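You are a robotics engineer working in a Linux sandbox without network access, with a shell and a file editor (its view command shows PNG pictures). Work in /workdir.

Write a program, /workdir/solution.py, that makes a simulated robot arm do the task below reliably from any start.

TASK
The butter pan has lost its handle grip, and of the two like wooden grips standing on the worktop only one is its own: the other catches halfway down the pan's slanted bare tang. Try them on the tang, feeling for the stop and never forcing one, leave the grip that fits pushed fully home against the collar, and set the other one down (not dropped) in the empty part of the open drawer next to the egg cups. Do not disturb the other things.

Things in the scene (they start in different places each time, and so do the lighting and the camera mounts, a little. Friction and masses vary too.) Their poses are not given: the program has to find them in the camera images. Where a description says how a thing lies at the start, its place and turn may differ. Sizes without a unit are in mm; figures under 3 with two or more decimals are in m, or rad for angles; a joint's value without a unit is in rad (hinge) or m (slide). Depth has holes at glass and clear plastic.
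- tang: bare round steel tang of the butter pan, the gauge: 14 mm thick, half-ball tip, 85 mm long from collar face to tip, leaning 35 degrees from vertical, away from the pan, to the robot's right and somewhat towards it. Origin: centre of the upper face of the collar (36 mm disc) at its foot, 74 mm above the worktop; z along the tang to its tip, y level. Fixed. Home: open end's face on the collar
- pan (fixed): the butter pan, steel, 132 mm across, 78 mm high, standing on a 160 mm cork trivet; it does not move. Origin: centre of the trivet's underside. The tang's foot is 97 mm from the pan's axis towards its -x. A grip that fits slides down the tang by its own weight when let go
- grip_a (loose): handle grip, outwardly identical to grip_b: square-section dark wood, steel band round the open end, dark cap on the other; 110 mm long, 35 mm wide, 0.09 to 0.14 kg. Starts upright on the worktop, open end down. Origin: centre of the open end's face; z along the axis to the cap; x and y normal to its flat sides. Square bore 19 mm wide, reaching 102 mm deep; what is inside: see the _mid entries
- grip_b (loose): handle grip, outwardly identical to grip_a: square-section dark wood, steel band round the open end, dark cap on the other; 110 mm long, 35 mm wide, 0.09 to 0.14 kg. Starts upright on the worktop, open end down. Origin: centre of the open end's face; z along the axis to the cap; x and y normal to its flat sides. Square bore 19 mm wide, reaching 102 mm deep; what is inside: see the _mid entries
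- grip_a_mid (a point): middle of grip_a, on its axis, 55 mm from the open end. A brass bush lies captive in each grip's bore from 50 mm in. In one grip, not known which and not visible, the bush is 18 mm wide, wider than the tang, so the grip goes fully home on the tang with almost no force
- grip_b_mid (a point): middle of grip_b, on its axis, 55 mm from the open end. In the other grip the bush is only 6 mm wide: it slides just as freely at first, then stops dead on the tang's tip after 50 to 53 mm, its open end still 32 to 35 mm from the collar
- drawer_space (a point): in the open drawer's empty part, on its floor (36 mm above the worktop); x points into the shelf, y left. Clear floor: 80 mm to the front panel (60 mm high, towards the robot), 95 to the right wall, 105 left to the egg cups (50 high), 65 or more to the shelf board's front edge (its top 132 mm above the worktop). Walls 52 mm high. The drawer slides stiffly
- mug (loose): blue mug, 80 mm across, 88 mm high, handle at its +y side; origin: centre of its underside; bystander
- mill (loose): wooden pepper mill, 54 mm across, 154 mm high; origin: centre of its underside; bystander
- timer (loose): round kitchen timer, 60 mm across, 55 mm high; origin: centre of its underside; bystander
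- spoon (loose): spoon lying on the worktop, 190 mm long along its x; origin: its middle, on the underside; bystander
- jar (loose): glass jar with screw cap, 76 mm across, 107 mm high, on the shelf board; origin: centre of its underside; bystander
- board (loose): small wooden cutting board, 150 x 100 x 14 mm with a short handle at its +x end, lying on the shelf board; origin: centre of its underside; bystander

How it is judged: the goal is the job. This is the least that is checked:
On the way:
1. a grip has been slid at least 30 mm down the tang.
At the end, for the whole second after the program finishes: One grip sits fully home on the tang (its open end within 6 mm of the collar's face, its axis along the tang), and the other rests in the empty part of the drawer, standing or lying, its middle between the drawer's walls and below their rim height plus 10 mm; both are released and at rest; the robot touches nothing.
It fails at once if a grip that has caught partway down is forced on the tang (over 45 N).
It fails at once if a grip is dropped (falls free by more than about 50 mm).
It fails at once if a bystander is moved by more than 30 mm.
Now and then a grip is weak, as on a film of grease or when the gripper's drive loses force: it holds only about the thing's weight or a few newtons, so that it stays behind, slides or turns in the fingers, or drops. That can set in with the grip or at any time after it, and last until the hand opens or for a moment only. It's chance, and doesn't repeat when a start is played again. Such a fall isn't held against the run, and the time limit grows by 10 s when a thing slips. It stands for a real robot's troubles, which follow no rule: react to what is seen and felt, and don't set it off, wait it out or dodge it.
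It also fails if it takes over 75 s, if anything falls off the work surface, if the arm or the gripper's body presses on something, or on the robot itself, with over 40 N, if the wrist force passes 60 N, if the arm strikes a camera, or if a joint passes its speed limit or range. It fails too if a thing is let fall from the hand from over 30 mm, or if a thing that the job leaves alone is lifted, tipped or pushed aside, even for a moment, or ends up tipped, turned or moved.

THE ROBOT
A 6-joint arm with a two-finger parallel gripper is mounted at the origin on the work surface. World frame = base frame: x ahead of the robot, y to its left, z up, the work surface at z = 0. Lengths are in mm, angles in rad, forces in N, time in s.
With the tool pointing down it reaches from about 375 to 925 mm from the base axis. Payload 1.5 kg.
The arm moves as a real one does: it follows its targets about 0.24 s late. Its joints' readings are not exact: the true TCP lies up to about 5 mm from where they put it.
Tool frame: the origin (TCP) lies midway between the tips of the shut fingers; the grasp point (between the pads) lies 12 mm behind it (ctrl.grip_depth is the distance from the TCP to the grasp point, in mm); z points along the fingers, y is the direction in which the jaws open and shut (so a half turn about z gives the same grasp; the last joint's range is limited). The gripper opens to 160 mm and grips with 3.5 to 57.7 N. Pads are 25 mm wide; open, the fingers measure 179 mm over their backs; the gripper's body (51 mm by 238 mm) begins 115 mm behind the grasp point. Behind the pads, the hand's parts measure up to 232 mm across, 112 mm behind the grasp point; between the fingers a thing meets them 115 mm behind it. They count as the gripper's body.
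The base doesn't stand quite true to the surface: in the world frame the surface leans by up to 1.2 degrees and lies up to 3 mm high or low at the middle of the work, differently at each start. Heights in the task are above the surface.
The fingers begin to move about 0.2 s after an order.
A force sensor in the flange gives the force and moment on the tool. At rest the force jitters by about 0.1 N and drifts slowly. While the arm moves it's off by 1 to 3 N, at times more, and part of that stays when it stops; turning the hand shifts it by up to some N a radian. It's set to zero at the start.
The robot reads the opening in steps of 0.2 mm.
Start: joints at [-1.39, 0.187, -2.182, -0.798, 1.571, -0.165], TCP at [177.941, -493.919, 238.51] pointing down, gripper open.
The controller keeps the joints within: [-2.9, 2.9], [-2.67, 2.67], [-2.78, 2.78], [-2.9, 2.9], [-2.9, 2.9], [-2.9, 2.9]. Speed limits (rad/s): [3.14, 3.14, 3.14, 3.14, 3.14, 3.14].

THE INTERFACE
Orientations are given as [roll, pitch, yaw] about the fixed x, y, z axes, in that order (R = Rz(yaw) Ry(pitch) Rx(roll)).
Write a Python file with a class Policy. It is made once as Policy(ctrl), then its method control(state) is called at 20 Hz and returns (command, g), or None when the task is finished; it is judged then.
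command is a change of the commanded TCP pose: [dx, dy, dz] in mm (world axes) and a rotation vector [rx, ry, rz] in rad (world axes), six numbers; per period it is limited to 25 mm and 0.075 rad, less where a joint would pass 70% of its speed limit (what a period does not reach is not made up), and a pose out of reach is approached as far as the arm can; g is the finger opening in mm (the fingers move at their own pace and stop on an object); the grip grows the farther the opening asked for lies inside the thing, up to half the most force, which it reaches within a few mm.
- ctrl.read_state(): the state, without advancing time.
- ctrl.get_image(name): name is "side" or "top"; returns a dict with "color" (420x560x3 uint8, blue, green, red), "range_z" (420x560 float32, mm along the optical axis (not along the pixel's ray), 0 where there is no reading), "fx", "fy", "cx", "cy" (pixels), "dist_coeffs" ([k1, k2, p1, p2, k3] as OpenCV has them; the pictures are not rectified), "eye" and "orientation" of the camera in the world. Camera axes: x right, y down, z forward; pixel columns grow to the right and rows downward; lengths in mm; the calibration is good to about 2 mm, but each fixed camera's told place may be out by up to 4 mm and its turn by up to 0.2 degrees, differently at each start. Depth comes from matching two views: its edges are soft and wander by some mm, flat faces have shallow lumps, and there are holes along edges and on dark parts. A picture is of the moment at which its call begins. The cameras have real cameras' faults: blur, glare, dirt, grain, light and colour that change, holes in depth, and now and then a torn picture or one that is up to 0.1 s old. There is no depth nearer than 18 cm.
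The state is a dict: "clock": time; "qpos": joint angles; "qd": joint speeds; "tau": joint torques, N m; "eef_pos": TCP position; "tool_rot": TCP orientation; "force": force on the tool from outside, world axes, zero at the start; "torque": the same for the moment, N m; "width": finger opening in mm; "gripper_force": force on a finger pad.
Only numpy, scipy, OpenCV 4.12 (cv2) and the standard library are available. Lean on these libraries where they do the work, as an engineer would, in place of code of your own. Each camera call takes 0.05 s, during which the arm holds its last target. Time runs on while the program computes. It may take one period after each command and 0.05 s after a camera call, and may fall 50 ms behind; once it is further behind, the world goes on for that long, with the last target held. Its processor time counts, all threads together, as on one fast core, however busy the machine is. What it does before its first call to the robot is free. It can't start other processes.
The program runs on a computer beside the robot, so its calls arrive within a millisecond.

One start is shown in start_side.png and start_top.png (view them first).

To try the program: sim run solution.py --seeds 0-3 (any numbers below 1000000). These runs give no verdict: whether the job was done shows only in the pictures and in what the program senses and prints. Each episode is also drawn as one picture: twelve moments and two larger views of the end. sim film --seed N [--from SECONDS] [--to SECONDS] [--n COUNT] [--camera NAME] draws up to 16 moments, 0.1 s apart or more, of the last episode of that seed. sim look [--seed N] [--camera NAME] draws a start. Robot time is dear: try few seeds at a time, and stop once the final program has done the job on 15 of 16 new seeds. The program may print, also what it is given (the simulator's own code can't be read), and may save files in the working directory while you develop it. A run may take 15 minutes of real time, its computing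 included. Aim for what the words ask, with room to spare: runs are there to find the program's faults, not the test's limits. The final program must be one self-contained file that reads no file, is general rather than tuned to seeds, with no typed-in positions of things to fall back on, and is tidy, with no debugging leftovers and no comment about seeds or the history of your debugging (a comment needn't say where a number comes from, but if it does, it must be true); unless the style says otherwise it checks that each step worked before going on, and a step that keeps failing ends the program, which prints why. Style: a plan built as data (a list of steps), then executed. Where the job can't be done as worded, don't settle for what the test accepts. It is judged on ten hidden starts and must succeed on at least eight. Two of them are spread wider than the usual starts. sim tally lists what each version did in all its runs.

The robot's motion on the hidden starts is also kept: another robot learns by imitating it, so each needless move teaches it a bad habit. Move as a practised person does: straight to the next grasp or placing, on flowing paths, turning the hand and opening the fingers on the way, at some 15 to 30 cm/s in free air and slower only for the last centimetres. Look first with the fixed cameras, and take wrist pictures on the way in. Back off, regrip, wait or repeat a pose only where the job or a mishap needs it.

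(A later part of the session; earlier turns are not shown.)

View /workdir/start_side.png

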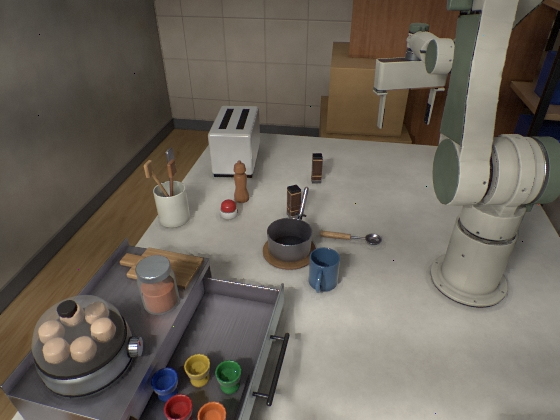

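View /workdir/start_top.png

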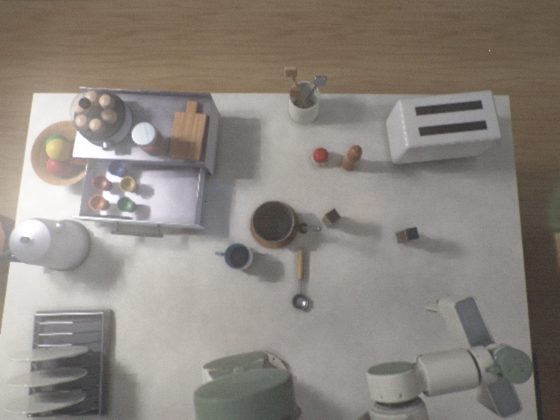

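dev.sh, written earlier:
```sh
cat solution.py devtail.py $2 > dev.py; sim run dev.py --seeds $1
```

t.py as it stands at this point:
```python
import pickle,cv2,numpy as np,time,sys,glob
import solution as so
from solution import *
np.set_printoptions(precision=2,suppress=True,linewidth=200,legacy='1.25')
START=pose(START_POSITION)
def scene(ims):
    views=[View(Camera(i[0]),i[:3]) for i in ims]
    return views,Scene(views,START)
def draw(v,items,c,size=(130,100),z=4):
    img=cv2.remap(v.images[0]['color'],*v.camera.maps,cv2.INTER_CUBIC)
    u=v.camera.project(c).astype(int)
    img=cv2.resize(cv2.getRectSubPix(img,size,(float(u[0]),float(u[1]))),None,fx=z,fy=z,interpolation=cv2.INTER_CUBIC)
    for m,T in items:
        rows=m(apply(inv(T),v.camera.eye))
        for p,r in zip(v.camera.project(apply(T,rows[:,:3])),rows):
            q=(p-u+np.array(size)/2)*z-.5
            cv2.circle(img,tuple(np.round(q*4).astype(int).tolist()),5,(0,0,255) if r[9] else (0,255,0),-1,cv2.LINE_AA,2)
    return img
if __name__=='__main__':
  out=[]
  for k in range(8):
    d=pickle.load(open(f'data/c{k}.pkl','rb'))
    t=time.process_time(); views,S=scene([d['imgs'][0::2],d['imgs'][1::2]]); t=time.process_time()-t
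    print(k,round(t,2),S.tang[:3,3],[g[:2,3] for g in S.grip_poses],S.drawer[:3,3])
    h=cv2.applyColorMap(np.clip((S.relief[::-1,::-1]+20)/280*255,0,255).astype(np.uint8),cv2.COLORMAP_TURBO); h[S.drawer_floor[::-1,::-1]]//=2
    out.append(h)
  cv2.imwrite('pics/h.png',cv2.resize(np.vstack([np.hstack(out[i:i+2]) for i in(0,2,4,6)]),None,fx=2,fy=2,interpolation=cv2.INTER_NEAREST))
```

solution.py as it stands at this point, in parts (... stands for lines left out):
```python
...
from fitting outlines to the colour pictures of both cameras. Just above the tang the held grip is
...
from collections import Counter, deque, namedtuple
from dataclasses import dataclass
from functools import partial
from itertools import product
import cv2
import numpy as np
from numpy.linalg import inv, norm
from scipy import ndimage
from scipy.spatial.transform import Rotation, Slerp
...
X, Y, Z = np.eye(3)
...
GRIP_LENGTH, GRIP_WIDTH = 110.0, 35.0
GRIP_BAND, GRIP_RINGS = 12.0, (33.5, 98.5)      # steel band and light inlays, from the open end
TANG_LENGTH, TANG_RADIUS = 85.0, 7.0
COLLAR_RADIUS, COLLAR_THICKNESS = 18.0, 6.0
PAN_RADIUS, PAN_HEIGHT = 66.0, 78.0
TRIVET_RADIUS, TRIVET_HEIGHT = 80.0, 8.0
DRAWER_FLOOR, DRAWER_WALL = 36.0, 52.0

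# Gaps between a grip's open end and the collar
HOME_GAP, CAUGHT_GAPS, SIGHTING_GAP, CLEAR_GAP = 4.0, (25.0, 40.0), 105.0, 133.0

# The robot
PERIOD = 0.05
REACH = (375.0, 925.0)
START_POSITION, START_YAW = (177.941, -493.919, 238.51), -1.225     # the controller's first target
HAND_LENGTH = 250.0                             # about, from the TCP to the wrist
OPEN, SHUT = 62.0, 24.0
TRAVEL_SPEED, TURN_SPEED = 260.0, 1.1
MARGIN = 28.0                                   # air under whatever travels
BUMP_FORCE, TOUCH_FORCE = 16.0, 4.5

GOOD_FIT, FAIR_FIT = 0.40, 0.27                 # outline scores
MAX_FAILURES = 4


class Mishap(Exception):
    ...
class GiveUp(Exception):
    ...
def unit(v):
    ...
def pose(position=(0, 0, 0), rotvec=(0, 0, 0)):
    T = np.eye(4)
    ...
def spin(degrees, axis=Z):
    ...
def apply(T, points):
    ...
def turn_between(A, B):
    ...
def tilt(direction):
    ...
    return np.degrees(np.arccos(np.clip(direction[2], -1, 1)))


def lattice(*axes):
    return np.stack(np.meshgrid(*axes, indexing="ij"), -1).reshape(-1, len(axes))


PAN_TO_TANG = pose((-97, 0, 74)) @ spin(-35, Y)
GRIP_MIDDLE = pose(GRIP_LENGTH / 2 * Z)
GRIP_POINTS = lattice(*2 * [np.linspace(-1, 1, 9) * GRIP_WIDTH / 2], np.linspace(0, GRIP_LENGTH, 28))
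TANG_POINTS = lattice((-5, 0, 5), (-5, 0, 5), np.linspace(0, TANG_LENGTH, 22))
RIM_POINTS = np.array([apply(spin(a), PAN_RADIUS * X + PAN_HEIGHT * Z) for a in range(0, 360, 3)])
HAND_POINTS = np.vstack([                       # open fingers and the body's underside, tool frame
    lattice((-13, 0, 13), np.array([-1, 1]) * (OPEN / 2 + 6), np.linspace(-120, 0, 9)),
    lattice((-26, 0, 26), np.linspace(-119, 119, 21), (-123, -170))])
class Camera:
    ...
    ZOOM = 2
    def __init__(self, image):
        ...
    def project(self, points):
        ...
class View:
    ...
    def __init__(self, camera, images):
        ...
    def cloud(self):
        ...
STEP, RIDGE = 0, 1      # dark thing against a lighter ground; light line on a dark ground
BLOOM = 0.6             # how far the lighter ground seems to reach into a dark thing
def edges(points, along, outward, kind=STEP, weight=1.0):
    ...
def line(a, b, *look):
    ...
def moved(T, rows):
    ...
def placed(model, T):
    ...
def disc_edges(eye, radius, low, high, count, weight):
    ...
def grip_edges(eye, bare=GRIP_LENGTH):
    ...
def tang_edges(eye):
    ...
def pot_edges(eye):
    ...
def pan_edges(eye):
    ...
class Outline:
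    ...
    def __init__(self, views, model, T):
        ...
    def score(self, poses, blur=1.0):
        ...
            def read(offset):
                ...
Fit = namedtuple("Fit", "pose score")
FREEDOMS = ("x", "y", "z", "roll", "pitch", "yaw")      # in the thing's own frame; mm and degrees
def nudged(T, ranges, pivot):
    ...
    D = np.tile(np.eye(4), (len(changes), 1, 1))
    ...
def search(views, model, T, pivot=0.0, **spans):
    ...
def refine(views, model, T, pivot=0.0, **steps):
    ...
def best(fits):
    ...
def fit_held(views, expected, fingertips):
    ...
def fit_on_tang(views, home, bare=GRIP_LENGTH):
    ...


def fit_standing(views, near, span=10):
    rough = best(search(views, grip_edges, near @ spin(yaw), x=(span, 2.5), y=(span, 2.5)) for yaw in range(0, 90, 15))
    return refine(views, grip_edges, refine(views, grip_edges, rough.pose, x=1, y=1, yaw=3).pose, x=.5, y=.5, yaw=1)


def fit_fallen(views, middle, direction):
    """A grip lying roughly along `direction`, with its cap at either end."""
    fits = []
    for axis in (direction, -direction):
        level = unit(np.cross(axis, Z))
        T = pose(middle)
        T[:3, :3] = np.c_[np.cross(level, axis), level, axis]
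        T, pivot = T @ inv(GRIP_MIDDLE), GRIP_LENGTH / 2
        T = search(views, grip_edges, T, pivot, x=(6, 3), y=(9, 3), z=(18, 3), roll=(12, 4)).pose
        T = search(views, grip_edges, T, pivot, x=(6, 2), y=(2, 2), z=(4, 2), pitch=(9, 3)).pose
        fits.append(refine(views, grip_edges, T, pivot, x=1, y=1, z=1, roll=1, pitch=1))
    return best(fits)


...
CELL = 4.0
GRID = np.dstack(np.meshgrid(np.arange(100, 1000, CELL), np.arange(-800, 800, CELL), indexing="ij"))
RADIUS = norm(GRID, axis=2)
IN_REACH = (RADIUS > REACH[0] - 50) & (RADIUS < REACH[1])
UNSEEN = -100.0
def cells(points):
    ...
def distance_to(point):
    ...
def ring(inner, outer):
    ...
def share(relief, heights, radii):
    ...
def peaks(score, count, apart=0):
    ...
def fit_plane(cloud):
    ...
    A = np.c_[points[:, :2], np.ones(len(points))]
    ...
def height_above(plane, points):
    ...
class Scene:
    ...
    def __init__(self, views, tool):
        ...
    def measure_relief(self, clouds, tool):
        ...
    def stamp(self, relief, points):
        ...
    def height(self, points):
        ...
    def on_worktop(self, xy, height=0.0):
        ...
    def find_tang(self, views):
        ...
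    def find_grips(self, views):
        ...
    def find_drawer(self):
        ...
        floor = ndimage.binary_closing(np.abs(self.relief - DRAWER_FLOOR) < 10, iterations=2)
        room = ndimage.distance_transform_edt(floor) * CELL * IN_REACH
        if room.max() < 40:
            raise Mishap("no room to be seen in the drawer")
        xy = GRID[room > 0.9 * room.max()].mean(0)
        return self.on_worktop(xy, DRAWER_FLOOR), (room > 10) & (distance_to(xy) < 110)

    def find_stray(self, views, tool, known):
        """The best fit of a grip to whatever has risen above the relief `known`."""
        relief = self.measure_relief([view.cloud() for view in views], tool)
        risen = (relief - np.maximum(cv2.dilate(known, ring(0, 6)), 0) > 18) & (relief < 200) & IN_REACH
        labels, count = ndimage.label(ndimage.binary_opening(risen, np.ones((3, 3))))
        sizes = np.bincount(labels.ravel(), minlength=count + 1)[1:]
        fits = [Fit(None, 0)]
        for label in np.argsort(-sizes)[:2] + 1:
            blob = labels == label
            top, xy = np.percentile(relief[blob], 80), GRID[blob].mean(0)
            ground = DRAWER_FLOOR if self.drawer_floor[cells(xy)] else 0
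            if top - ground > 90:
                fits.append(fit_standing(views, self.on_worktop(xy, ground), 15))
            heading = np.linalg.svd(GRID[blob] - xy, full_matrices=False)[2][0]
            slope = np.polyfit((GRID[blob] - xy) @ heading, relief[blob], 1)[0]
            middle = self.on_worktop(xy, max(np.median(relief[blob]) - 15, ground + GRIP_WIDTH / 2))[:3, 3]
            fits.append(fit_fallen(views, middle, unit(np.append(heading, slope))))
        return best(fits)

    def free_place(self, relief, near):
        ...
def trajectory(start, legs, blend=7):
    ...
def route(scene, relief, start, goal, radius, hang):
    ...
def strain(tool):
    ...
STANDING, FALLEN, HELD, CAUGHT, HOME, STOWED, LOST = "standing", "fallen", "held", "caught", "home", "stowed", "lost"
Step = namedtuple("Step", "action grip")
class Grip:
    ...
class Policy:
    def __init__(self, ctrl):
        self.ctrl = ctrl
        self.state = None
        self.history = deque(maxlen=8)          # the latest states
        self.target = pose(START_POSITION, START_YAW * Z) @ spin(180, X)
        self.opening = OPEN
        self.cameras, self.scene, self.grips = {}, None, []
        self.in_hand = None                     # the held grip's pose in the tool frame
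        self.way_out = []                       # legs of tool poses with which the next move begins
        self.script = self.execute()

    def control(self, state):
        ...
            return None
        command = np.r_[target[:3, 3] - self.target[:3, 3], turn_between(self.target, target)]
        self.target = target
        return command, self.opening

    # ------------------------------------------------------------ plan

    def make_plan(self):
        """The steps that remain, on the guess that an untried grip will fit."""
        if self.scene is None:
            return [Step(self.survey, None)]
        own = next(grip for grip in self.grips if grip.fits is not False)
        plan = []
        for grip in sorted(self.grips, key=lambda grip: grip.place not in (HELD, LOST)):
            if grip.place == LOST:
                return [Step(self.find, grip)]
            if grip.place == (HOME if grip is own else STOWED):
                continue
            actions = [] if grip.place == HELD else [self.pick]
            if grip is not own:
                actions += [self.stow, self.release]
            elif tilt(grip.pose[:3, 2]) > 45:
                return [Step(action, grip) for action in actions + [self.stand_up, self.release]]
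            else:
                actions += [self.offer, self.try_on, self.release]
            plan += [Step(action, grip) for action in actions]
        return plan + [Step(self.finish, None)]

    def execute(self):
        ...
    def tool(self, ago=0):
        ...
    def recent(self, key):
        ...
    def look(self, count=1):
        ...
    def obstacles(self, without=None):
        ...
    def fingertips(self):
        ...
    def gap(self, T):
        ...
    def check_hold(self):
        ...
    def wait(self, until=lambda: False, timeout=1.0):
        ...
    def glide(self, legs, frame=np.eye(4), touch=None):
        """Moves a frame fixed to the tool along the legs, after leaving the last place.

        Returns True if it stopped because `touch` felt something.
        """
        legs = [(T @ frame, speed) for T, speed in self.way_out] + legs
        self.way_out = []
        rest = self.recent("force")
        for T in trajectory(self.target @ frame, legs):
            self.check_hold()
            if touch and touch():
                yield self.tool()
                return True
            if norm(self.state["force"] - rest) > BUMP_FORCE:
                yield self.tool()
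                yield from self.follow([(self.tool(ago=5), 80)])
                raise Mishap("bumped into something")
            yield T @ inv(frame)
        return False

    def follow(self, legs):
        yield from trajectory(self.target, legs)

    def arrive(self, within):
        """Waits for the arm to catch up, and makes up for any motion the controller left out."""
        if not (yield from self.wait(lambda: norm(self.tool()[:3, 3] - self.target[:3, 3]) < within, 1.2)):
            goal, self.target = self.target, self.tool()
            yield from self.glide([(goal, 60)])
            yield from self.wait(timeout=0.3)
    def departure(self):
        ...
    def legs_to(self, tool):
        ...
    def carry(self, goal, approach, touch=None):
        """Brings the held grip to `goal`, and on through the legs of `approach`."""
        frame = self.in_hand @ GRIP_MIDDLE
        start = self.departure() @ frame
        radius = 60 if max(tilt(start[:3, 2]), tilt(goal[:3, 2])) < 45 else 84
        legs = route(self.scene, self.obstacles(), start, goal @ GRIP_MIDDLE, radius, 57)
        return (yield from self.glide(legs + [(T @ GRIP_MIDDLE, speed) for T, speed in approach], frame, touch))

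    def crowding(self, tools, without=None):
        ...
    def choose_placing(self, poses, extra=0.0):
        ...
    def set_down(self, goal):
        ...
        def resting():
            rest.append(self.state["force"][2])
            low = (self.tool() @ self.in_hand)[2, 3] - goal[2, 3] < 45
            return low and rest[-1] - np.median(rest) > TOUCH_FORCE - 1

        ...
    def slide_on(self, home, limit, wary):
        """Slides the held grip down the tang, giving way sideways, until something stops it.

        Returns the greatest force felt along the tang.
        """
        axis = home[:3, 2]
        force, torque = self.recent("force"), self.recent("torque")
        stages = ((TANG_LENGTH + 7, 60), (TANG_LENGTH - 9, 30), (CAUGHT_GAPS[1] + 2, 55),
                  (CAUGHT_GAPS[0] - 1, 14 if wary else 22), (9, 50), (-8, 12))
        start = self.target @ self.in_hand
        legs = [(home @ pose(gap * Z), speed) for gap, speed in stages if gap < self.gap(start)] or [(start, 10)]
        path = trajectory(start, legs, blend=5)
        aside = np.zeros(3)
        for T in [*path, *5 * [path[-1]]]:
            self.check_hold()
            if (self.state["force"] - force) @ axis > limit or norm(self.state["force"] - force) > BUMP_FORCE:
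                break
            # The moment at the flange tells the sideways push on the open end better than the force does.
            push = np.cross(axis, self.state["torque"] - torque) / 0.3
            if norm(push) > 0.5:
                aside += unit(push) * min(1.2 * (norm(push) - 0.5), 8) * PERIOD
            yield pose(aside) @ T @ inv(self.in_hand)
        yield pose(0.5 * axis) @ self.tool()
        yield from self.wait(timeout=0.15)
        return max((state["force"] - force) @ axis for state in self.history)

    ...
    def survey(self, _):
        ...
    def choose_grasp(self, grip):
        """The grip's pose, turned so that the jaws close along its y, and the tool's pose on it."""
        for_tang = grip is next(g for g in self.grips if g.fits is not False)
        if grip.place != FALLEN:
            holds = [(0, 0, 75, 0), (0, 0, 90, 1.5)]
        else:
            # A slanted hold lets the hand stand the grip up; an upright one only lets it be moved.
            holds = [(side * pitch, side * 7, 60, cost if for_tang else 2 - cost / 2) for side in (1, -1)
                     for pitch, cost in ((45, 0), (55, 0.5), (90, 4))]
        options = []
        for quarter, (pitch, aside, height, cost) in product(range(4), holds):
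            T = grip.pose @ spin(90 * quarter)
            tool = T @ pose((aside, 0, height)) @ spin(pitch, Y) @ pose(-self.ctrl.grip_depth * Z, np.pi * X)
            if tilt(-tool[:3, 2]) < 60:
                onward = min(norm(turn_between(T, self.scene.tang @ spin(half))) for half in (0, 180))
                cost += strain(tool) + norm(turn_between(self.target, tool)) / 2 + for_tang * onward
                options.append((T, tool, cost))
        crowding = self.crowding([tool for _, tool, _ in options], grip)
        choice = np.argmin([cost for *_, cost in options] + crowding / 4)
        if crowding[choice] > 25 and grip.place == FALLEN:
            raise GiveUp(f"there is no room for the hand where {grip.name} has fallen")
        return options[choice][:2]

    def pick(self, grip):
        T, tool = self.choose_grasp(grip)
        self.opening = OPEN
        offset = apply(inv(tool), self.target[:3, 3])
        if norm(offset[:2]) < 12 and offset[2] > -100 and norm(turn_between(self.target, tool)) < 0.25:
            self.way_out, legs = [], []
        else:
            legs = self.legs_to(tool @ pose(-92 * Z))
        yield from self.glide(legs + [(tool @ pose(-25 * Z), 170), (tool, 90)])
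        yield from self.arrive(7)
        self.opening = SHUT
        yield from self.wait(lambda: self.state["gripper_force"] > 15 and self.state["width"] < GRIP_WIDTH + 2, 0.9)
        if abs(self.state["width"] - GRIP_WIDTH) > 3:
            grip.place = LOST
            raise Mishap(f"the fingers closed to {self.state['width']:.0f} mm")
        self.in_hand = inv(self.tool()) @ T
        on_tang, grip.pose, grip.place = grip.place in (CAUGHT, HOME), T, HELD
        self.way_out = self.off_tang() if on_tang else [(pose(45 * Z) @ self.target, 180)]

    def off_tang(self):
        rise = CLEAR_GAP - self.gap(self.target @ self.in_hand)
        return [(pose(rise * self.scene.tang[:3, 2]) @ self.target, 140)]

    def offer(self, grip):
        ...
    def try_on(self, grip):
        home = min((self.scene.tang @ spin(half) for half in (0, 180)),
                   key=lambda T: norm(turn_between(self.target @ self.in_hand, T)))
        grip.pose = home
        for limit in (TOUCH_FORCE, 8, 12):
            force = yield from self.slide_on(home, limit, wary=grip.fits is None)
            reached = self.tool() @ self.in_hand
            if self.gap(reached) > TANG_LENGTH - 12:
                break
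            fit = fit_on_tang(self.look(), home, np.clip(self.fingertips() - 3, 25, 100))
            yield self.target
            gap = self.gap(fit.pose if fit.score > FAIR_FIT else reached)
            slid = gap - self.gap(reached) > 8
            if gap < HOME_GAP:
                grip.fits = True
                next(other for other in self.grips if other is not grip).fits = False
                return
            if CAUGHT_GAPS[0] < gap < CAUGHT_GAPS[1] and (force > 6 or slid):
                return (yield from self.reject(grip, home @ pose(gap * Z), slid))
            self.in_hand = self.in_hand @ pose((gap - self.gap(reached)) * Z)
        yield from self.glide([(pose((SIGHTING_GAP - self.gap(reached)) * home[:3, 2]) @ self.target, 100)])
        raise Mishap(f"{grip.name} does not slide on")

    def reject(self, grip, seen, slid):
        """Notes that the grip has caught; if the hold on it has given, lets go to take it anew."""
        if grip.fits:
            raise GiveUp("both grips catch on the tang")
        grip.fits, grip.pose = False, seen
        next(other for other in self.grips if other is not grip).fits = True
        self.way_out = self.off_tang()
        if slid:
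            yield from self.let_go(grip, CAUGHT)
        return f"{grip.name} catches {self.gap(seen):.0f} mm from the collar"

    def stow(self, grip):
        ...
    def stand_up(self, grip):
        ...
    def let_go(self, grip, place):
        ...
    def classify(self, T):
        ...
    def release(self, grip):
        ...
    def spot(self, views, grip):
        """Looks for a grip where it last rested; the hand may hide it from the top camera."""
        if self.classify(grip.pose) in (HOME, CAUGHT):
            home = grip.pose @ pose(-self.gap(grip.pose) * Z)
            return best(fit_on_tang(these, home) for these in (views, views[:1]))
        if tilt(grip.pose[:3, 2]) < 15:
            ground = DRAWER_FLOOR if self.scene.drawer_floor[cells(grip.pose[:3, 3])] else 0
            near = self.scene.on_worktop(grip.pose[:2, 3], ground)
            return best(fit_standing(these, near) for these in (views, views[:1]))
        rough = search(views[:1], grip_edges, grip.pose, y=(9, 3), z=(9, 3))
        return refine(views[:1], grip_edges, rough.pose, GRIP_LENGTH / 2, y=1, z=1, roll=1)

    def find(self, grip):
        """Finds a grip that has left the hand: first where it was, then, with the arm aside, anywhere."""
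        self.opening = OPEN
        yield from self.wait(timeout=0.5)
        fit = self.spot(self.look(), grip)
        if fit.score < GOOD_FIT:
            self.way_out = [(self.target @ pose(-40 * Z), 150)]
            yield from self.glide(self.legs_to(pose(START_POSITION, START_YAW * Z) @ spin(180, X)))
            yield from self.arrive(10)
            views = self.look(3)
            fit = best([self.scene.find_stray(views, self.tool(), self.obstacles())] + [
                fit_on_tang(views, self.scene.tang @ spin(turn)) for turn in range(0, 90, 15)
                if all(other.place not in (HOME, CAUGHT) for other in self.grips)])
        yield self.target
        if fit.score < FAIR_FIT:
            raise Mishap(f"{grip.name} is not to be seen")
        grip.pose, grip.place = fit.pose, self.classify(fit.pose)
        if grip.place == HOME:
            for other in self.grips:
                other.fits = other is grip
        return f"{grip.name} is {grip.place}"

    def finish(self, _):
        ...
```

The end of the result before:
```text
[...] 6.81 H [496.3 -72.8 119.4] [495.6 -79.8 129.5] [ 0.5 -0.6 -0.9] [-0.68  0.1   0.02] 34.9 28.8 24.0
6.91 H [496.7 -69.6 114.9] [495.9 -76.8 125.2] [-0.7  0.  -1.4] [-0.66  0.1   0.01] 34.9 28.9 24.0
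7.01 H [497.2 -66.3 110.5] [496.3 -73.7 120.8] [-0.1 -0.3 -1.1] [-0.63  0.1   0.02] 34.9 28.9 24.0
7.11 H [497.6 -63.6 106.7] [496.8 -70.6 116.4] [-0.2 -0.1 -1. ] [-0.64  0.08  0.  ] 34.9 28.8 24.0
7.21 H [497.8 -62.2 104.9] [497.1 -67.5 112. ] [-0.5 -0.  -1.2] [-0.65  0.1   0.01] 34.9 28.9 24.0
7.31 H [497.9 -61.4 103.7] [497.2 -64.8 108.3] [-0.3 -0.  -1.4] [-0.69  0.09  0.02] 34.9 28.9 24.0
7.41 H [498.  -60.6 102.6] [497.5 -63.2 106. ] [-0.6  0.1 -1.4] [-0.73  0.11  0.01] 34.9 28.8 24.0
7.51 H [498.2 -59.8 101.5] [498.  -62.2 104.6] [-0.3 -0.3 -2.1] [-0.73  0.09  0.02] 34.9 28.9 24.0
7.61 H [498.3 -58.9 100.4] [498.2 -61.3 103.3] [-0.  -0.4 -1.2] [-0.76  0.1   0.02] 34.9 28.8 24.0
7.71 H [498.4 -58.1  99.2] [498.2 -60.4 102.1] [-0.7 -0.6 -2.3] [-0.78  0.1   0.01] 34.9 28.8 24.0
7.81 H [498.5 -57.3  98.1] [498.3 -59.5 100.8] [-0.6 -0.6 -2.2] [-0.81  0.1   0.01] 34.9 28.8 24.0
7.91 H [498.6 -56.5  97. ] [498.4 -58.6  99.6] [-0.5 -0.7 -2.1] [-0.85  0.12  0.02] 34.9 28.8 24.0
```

```bash
cd /workdir; python3 - <<'E'
s=open('solution.py').read()
def rep(a,b,n=1):
    global s
    assert s.count(a)>=1,a
    s=s.replace(a,b)
rep("BUMP_FORCE, TOUCH_FORCE = 16.0, 4.5","BUMP_FORCE, TOUCH_FORCE = 16.0, 3.5")
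rep("TOUCH_FORCE - 1","TOUCH_FORCE")
rep('''        rest = self.recent("force")
        for T in trajectory(self.target @ frame''','''        limit = max(BUMP_FORCE, norm(self.state["force"]) + 6)
        for T in trajectory(self.target @ frame''')
rep('''            if norm(self.state["force"] - rest) > BUMP_FORCE:
                yield self.tool()
                yield from self.follow([(self.tool(ago=5), 80)])
''','''            if norm(self.state["force"]) > limit:
                before = self.tool(ago=4)
                yield self.tool()
                yield from trajectory(self.target, [(before, 80)], blend=3)
                yield from self.wait(timeout=0.3)
''')
rep('''    def follow(self, legs):
        yield from trajectory(self.target, legs)

''','')
rep('''        frame = self.in_hand @ GRIP_MIDDLE
''','''        frame = self.in_hand @ GRIP_MIDDLE
        on_tang = inv(self.scene.tang) @ self.target @ self.in_hand
        if norm(on_tang[:2, 3]) < 15 and on_tang[2, 3] < CLEAR_GAP:
            self.way_out = [(pose((CLEAR_GAP - on_tang[2, 3]) * self.scene.tang[:3, 2]) @ self.target, 140)]
''')
rep('''        on_tang, grip.pose, grip.place = grip.place in (CAUGHT, HOME), T, HELD
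        self.way_out = self.off_tang() if on_tang else [(pose(45 * Z) @ self.target, 180)]

    def off_tang(self):
        rise = CLEAR_GAP - self.gap(self.target @ self.in_hand)
        return [(pose(rise * self.scene.tang[:3, 2]) @ self.target, 140)]
''','''        grip.pose, grip.place = T, HELD
        self.way_out = [(pose(45 * Z) @ self.target, 180)]
''')
rep("        self.way_out = self.off_tang()\n","")
rep("yield pose(0.5 * axis) @ self.tool()","yield pose(1.2 * axis) @ self.tool()")
rep("(CAUGHT_GAPS[1] + 2, 55)","(CAUGHT_GAPS[1], 55)")
rep("(9, 50), (-8, 12))","(8, 50), (-9, 12))")
rep("(-14, 16)","(-17, 16)")
rep('''    def find_stray(self, views, tool, known):
        """The best fit of a grip to whatever has risen above the relief `known`."""
        relief = self.measure_relief([view.cloud() for view in views], tool)
        risen = (relief - np.maximum(cv2.dilate(known, ring(0, 6)), 0) > 18) & (relief < 200) & IN_REACH
        labels, count = ndimage.label(ndimage.binary_opening(risen, np.ones((3, 3))))
        sizes = np.bincount(labels.ravel(), minlength=count + 1)[1:]
        fits = [Fit(None, 0)]
        for label in np.argsort(-sizes)[:2] + 1:
            blob = labels == label
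            top, xy = np.percentile(relief[blob], 80), GRID[blob].mean(0)
            ground = DRAWER_FLOOR if self.drawer_floor[cells(xy)] else 0
            if top - ground > 90:
                fits.append(fit_standing(views, self.on_worktop(xy, ground), 15))
''','''    def changes(self, views, tool):
        """The present relief, and where something lies that the first look did not show."""
        relief = self.measure_relief([view.cloud() for view in views], tool)
        risen = (relief - np.maximum(cv2.dilate(self.relief, ring(0, 6)), 0) > 18) & (relief < 200) & IN_REACH
        return relief, ndimage.binary_opening(risen, np.ones((3, 3)))

    def drawer_occupied(self, views, tool):
        return (self.changes(views, tool)[1] & self.drawer_floor).sum() * CELL ** 2 > GRIP_WIDTH ** 2 / 3

    def find_stray(self, views, tool, other):
        """The best fit of a grip to whatever is new, apart from the grip at `other`."""
        relief, risen = self.changes(views, tool)
        taken = np.zeros(risen.shape, np.uint8)
        taken[cells(apply(other, GRIP_POINTS))] = 1
        labels, count = ndimage.label(risen & (cv2.dilate(taken, ring(0, 20)) == 0))
        areas = np.bincount(labels.ravel(), minlength=count + 1)[1:] * CELL ** 2
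        fits = [Fit(None, 0)]
        for index in np.argsort(-areas)[:2]:
            if areas[index] < GRIP_WIDTH ** 2 / 2:
                break
            blob = labels == index + 1
            xy = GRID[blob].mean(0)
            ground = DRAWER_FLOOR if self.drawer_floor[cells(xy)] else 0
            if abs(np.percentile(relief[blob], 80) - ground - GRIP_LENGTH) < 20:
                fits.append(fit_standing(views, self.on_worktop(xy, ground), 15))
''')
rep('''            home = grip.pose @ pose(-self.gap(grip.pose) * Z)
            return best(fit_on_tang(these, home) for these in (views, views[:1]))
''','''            home = grip.pose @ pose(-self.gap(grip.pose) * Z)
            fit = best(fit_on_tang(these, home) for these in (views, views[:1]))
            return Fit(home @ pose(self.gap(fit.pose) * Z), fit.score)
''')
a=s.index("    def find(self, grip)")
s=s[:a]+'''    def find(self, grip):
        """Finds a grip that has left the hand: first where it was, then, with the arm aside, anywhere."""
        other = self.other(grip)
        self.opening = OPEN
        yield from self.wait(timeout=0.5)
        views = self.look()
        fit = self.spot(views, grip)
        if fit.score < GOOD_FIT and not self.is_stowed(views, grip):
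            self.way_out = [(self.target @ pose(-40 * Z), 150)]
            yield from self.glide(self.legs_to(START))
            yield from self.arrive(10)
            views = self.look(3)
            fit = self.scene.find_stray(views, self.tool(), other.pose)
            if fit.score < GOOD_FIT and other.place != HOME:
                fit = best([fit] + [fit_on_tang(views, self.scene.tang @ spin(turn)) for turn in range(0, 90, 15)])
        yield self.target
        if self.is_stowed(views, grip):
            grip.pose, grip.place = self.scene.drawer, STOWED
        elif fit.score > FAIR_FIT:
            grip.pose, grip.place = fit.pose, self.classify(fit.pose)
        else:
            raise Mishap(f"{grip.name} is not to be seen")
        if grip.place == HOME:
            grip.fits, other.fits = True, False
        return f"{grip.name} is {grip.place}"

    def finish(self, _):
        """Draws the hand clear and sees that both grips have stayed where they were put."""
        if self.way_out:
            yield from self.glide([])
        yield from self.arrive(8)
        for count in (1, 3):
            views = self.look(count)
            missing = [grip for grip in self.grips if not (self.is_stowed(views, grip) or self.is_home(views, grip))]
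            if not missing:
                return
        missing[0].place = LOST
        raise Mishap(f"{missing[0].name} is not seen where it was put")
'''
rep('''    def find(self, grip):''','''    def is_stowed(self, views, grip):
        return grip.fits is False and self.scene.drawer_occupied(views, self.tool())

    def is_home(self, views, grip):
        if grip.place != HOME:
            return False
        fit = self.spot(views, grip)
        return fit.score > FAIR_FIT and self.gap(fit.pose) < HOME_GAP

    def find(self, grip):''')
rep('''                grip.fits = True
                next(other for other in self.grips if other is not grip).fits = False
''','''                grip.fits, self.other(grip).fits = True, False
''')
rep('''        grip.fits, grip.pose = False, seen
        next(other for other in self.grips if other is not grip).fits = True
''','''        grip.fits, self.other(grip).fits, grip.pose = False, True, seen
''')
rep('''    def make_plan(self):''','''    def other(self, grip):
        return next(other for other in self.grips if other is not grip)

    def own_grip(self):
        """The grip that fits or, while neither has been tried, the one to try."""
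        return next(grip for grip in self.grips if grip.fits is not False)

    def make_plan(self):''')
rep("own = next(grip for grip in self.grips if grip.fits is not False)","own = self.own_grip()")
rep("grip is next(g for g in self.grips if g.fits is not False)","grip is self.own_grip()")
rep("START_POSITION, START_YAW = (177.941, -493.919, 238.51), -1.225     # the controller's first target\n","")
rep("PAN_TO_TANG = pose","START = pose((177.941, -493.919, 238.51), -1.225 * Z) @ spin(180, X)    # the controller's first target\nPAN_TO_TANG = pose")
rep("pose(START_POSITION, START_YAW * Z) @ spin(180, X)","START")
open('solution.py','w').write(s)
t=open('t.py').read().replace("START=pose(START_POSITION)\n","");open('t.py','w').write(t)
E
cat >> devtail.py <<'E'
_wrap('fit_fallen', lambda r, *a: print('   fallen', r.pose[:3, 3], r.pose[:3, 2] * 10, round(float(r.score), 2)))
_c = Scene.drawer_occupied
def _d(s, v, t):
    print('   occupied', (s.changes(v, t)[1] & s.drawer_floor).sum()); return _c(s, v, t)
Scene.drawer_occupied = _d
E
sh dev.sh 4-9
```

```text
seed 4: ran (25.76 s, 0.96 s of it while the program computed)
  peaks (forces smoothed over 0.04 s; joint_speed as a share of its limit): {'wrist_N': 12.21, 'joint_speed': 0.48}
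  printed:
    0.8 s: found the tang, both grips and the drawer
       held [ 3.8 -0.6 -2.6] 0.4 0.43
       slide t=9.8 F=5.2 lat=0.2 [ 0.5  1.  -1.7]
       ontang 2 [-0.6  0.9 -1.5] 0.35
       down t=17.2 [2.3 0.6 1. ]
       ontang 2 [ 2.2 -0.9 -3.4] 0.19
       ontang 1 [ 1.1 -1.  -3.3] 0.03
       spot the near grip home 0.19 [ 0.1  1.9 -2.8]
       occupied 180
       ontang 2 [ 0.6 -1.2 -1.3] 0.22
       ontang 1 [ 0.9 -0.5 -1.4] 0.09
       spot the near grip home 0.22 [ 0.   0.7 -1. ]
       occupied 145
    18.4 s: finish failed: the near grip is not seen where it was put
       ontang 2 [ 0.5 -1.3 -1.1] 0.21
       ontang 1 [ 0.2 -1.  -1. ] 0.09
       spot the near grip lost 0.21 [ 0.   0.6 -0.9]
       fallen [ 556.8 -182.4   66. ] [-0.6 -4.5  8.9] 0.29
       ontang 2 [-0.1  1.  -1.1] 0.41
       ontang 2 [ 0.6  1.  -1.2] 0.35
       ontang 2 [ 1.5  0.1 -1.4] 0.33
       ontang 2 [ 3.1  0.9 -1.4] 0.26
       ontang 2 [ 2.5  3.  -1. ] 0.22
       ontang 2 [ 1.1  1.  -1.3] 0.27
    24.1 s: the near grip is home
       ontang 2 [ 0.   0.  -1.1] 0.41
       ontang 1 [ 0.8  0.  -1. ] 0.45
       spot the near grip home 0.45 [-0.  -0.1  0.1]
       occupied 135
    24.1 s: done
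       data/r380_852.pkl
seed 5: ran (27.59 s, 0.44 s of it while the program computed)
  peaks (forces smoothed over 0.04 s; joint_speed as a share of its limit): {'wrist_N': 22.1, 'joint_speed': 0.3}
  printed:
    0.6 s: found the tang, both grips and the drawer
       WEAK force 5.2 9.6715347468853 34.94500000000001
       held [ 7.6 -3.  -9. ] -0.6 0.45
       slide t=8.9 F=14.9 lat=0.2 [-0.5  1.7 30.5]
       ontang 2 [-0.6  0.8 30.5] 0.45
    9.0 s: the near grip catches 31 mm from the collar
       down t=13.6 [ 1.   0.2 -2.7]
       held [-1.5  4.4 -3.1] 0.5 0.47
       slide t=24.7 F=22.1 lat=0.4 [ 0.1 -1.3 -1.9]
       ontang 2 [ 0.  -0.9 -1.6] 0.44
       occupied 120
       ontang 2 [-1.2 -0.  -1.7] 0.49
       ontang 1 [-3.1 -1.4 -2. ] 0.57
       spot the far grip home 0.57 [ 0.6  1.  -1.6]
    26.0 s: done
       data/r339_859.pkl
seed 6: ran (21.59 s, 0.49 s of it while the program computed)
  peaks (forces smoothed over 0.04 s; joint_speed as a share of its limit): {'wrist_N': 20.87, 'joint_speed': 0.38}
  printed:
    0.8 s: found the tang, both grips and the drawer
       held [ 1.  -2.8  0.3] -0.1 0.55
       slide t=9.9 F=19.9 lat=0.1 [-0.2  1.8 -0.7]
       ontang 2 [-0.2  1.  -1. ] 0.47
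       down t=18.9 [1.4 0.4 0.5]
       ontang 2 [ 0.9  0.1 -0.9] 0.53
       ontang 1 [ 0.  -0.6 -0.6] 0.58
       spot the near grip home 0.58 [ 0.2  0.3 -0.5]
       occupied 183
    20.1 s: done
       data/r367_857.pkl
seed 7: ran (27.92 s, 0.88 s of it while the program computed)
  peaks (forces smoothed over 0.04 s; joint_speed as a share of its limit): {'wrist_N': 22.35, 'joint_speed': 0.32}
  printed:
    0.7 s: found the tang, both grips and the drawer
       held [ 1.6 -2.4 -2.6] -0.4 0.48
       slide t=10.7 F=20.7 lat=0.2 [ 0.1  1.  -1.1]
       ontang 2 [-0.2  0.6 -1.1] 0.38
       down t=19.5 [1.1 0.3 0.2]
       ontang 2 [ 1.9 -0.1 -2.9] 0.16
       ontang 1 [ 3.1 -0.6 -1.9] -0.02
       spot the near grip home 0.16 [ 0.9  1.4 -2.3]
       occupied 171
       ontang 2 [-0.4 -1.4  1. ] 0.16
       ontang 1 [3.  0.  7.8] -0.01
       spot the near grip home 0.16 [-0.3 -0.5  0.8]
       occupied 169
    20.7 s: finish failed: the near grip is not seen where it was put
       ontang 2 [ 5.   1.9 -8.5] 0.16
       ontang 1 [ 2.3 -0.5 12.8] 0.0
       spot the near grip lost 0.16 [ 2.7  4.2 -6.9]
       fallen [ 680.2 -230.7  110.8] [-7.3  5.3  4.3] 0.12
       ontang 2 [-0.6  0.4 -1.1] 0.49
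       ontang 2 [ 0.1  1.5 -1. ] 0.42
       ontang 2 [ 2.6  4.5 -0.9] 0.33
       ontang 2 [ 3.8  3.6 -0.7] 0.3
       ontang 2 [-0.8  1.5 -1.2] 0.37
       ontang 2 [ 0.4  0.4 -1. ] 0.4
    26.4 s: the near grip is home
       ontang 2 [ 0.1  0.  -1.1] 0.49
       ontang 1 [ 2.6  2.2 -0.8] 0.54
       spot the near grip home 0.54 [-0.1 -0.2  0.3]
       occupied 144
    26.4 s: done
       data/r329_843.pkl
seed 8: ran (20.42 s, 0.42 s of it while the program computed)
  peaks (forces smoothed over 0.04 s; joint_speed as a share of its limit): {'wrist_N': 10.78, 'joint_speed': 0.45}
  printed:
    0.7 s: found the tang, both grips and the drawer
       held [ 0.1  1.1 -0.2] 0.4 0.48
       slide t=9.4 F=7.0 lat=0.1 [ 0.1  1.4 -0.8]
       ontang 2 [-0.5  0.2 -1.1] 0.52
       down t=17.8 [2.2 0.7 1.6]
       ontang 2 [ 1.4 -2.5 -2. ] 0.31
       ontang 1 [ 3.6 -1.8 -2. ] 0.17
       spot the near grip home 0.31 [ 0.6  1.  -1.6]
       occupied 126
    18.9 s: done
       data/r376_865.pkl
seed 9: ran (26.42 s, 0.27 s of it while the program computed)
  peaks (forces smoothed over 0.04 s; joint_speed as a share of its limit): {'wrist_N': 22.26, 'joint_speed': 0.36}
  printed:
    0.5 s: found the tang, both grips and the drawer
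       held [ 2.6 -0.1 -4.9] 0.4 0.5
       slide t=8.2 F=21.3 lat=0.5 [ 0.6  0.7 30.9]
       ontang 2 [ 0.5  1.7 30.3] 0.51
    8.3 s: the near grip catches 30 mm from the collar
       down t=13.3 [ 2.2  0.6 -4.3]
       WEAK force 18.9 8.067109733819962 34.94500000000001
       held [-3.7 -1.  -8.7] -1.9 0.54
       slide t=23.7 F=10.8 lat=0.3 [-0.4 -2.3 -2.2]
       ontang 2 [ 0.7 -1.6 -1.9] 0.47
       occupied 141
       ontang 2 [-0.3  1.1 -1.5] 0.53
       ontang 1 [-0.6  1.  -1.5] 0.62
       spot the far grip home 0.62 [ 0.4  0.7 -1.2]
    24.9 s: done
       data/r379_883.pkl
seed 4 drawn, picture: /workdir/pics/film_21_4.png
seed 5 drawn, picture: /workdir/pics/film_21_5.png
seed 6 drawn, picture: /workdir/pics/film_21_6.png
seed 7 drawn, picture: /workdir/pics/film_21_7.png
seed 8 drawn, picture: /workdir/pics/film_21_8.png
seed 9 drawn, picture: /workdir/pics/film_21_9.png
6 run
```

```bash
cd /workdir; python3 - <<'E'
s=open('solution.py').read()
def rep(a,b,n=1):
    global s
    assert s.count(a)>=1,a
    s=s.replace(a,b)
a=s.index("    def finish(self")
s=s[:a]+'''    def finish(self, _):
        """Draws the hand clear and sees that the grips have stayed where they were put.

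        An arm over the drawer hides the tang; that grip was seen home before it was let go.
        """
        if self.way_out:
            yield from self.glide([])
        yield from self.arrive(8)
        own, spare = self.own_grip(), self.other(self.own_grip())
        over_drawer = norm(self.target[:2, 3] - self.scene.drawer[:2, 3]) < 100
        for count in (1, 3):
            views = self.look(count)
            stowed, home = self.is_stowed(views, spare), over_drawer or self.is_home(views, own)
            if stowed and home:
                return
        missing = own if stowed else spare
        missing.place = LOST
        raise Mishap(f"{missing.name} is not seen where it was put")
'''
rep('''        if grip.place != HOME:
            return False
''','')
open('solution.py','w').write(s)
E
cat > inj.txt <<'E'

_Q = Policy
class Policy(_Q):
    def control(s, st):
        r = super().control(st)
        if r is None: return r
        if not hasattr(s, 'inj') and s.in_hand is not None and s.opening == SHUT:
            G = s.tool() @ s.in_hand; g = next(g for g in s.grips if g.place == HELD)
            if COND:
                s.inj = st['clock']; print('   INJECT', round(s.inj, 1), G[:3, 3])
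        if hasattr(s, 'inj') and st['clock'] - s.inj < DUR and s.opening == SHUT: return r[0], WID
        return r
E
cat > inj.sh <<'E'
python3 - "$2" "$3" "$4" <<'P'
import sys
open('inj.py','w').write(open('inj.txt').read().replace('COND',sys.argv[1]).replace('DUR',sys.argv[2]).replace('WID',sys.argv[3]))
P
sh dev.sh $1 inj.py
E
sh inj.sh 4 "True" 0.8 38; sh inj.sh 3 "g.fits is False" 0.8 38;  sh inj.sh 6-7 "G[2,3]>110" 0.3 40
```

```text
seed 4: ran (24.25 s, 0.95 s of it while the program computed)
  peaks (forces smoothed over 0.04 s; joint_speed as a share of its limit): {'wrist_N': 12.2, 'joint_speed': 0.48}
  printed:
    0.9 s: found the tang, both grips and the drawer
       INJECT 4.0 [ 528.7 -336.4    0.1]
       WEAK force 4.3 0.0 36.873000000000005
    5.2 s: offer failed: the near grip slipped out of the fingers
       spot the near grip lost 0.58 [ 1.3  1.3 -0. ]
    5.8 s: the near grip is standing
       held [ 4.1 -0.9 -2.6] 0.2 0.42
       slide t=14.1 F=9.2 lat=0.2 [ 0.9  1.7 -1.9]
       ontang 2 [-0.6  1.5 -1.4] 0.35
       down t=21.5 [2.2 0.6 1. ]
       occupied 153
    22.6 s: done
       data/r380_852.pkl
seed 4 drawn, picture: /workdir/pics/film_22_4.png
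1 run
seed 3: ran (30.75 s, 0.65 s of it while the program computed)
  peaks (forces smoothed over 0.04 s; joint_speed as a share of its limit): {'wrist_N': 11.56, 'joint_speed': 0.26}
  printed:
    0.7 s: found the tang, both grips and the drawer
       held [ 0.1 -0.  -1.5] 0.0 0.55
       slide t=8.6 F=11.2 lat=0.1 [ 0.   1.7 31.3]
       ontang 2 [-0.6  1.  31.1] 0.55
    8.8 s: the near grip catches 31 mm from the collar
       INJECT 8.8 [ 441.8 -124.9   96.4]
       WEAK force 9.0 0.0 36.873000000000005
    9.9 s: stow failed: the near grip slipped out of the fingers
       ontang 2 [ 0.4 -1.  32.9] 0.4
       ontang 1 [-2.2 -3.  32.7] 0.56
       spot the near grip lost 0.56 [-0.5 -0.8  1.3]
       occupied 0
    10.5 s: the near grip is caught
       down t=16.6 [1.4 0.5 3.6]
       held [-0.5 -0.8 -1.7] 0.0 0.57
       slide t=27.9 F=13.7 lat=0.2 [ 0.4  2.1 -1.5]
       ontang 2 [-0.1  1.6 -1.5] 0.47
       occupied 127
       ontang 2 [ 0.4 -1.5 -1.4] 0.48
       ontang 1 [-1.6 -2.6 -1.2] 0.57
       spot the far grip home 0.57 [ 0.4  0.6 -1. ]
    29.2 s: done
       data/r319_879.pkl
seed 3 drawn, picture: /workdir/pics/film_23_3.png
1 run
seed 6: stopped at 12.13 s: the arm or the gripper's body pressed on something with over 40 N (gripper body/arm wrist3 on tang_c0) (12.13 s, 0.68 s of it while the program computed)
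  peaks (forces smoothed over 0.04 s; joint_speed as a share of its limit): {'wrist_N': 41.38, 'joint_speed': 0.68}
  printed:
    0.9 s: found the tang, both grips and the drawer
       INJECT 5.2 [ 612.4 -307.5  110.2]
       WEAK force 5.5 0.0 37.837
    5.8 s: offer failed: the near grip slipped out of the fingers
       spot the near grip lost -0.01 [ 1.   4.3 -0. ]
       fallen [ 542.6 -261.1   18.3] [-7.5  6.6  0. ] 0.56
    9.4 s: the near grip is fallen
seed 7: ran (42.42 s, 0.77 s of it while the program computed)
  peaks (forces smoothed over 0.04 s; joint_speed as a share of its limit): {'wrist_N': 21.48, 'joint_speed': 0.56}
  printed:
    0.8 s: found the tang, both grips and the drawer
       INJECT 5.2 [ 532.1 -148.9  117.2]
       WEAK force 5.5 0.0 38.078
    5.9 s: offer failed: the near grip slipped out of the fingers
       spot the near grip lost 0.13 [ 8.6 -3.5  0. ]
       fallen [ 537.4 -198.5   18. ] [-3.1 -9.5 -0.1] 0.45
    9.5 s: the near grip is fallen
       down t=16.6 [ 0.8 -1.1 -4.9]
    17.7 s: the near grip is set down, to be taken anew
       spot the near grip lost 0.34 [0.3 0.7 4.9]
       fallen [ 552.6 -315.3   32.2] [-2.1  6.8  7. ] 0.26
    21.2 s: the near grip is standing
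       held [ 1.1 -2.5 -2.1] -0.3 0.48
       slide t=30.9 F=21.2 lat=0.1 [ 0.   1.2 -1.1]
       ontang 2 [-0.6  0.5 -1.2] 0.39
       down t=39.7 [1.2 0.4 0.2]
       occupied 174
    40.9 s: done
       data/r329_843.pkl
seed 6 drawn, picture: /workdir/pics/film_25_6.png
seed 7 drawn, picture: /workdir/pics/film_25_7.png
2 run
```

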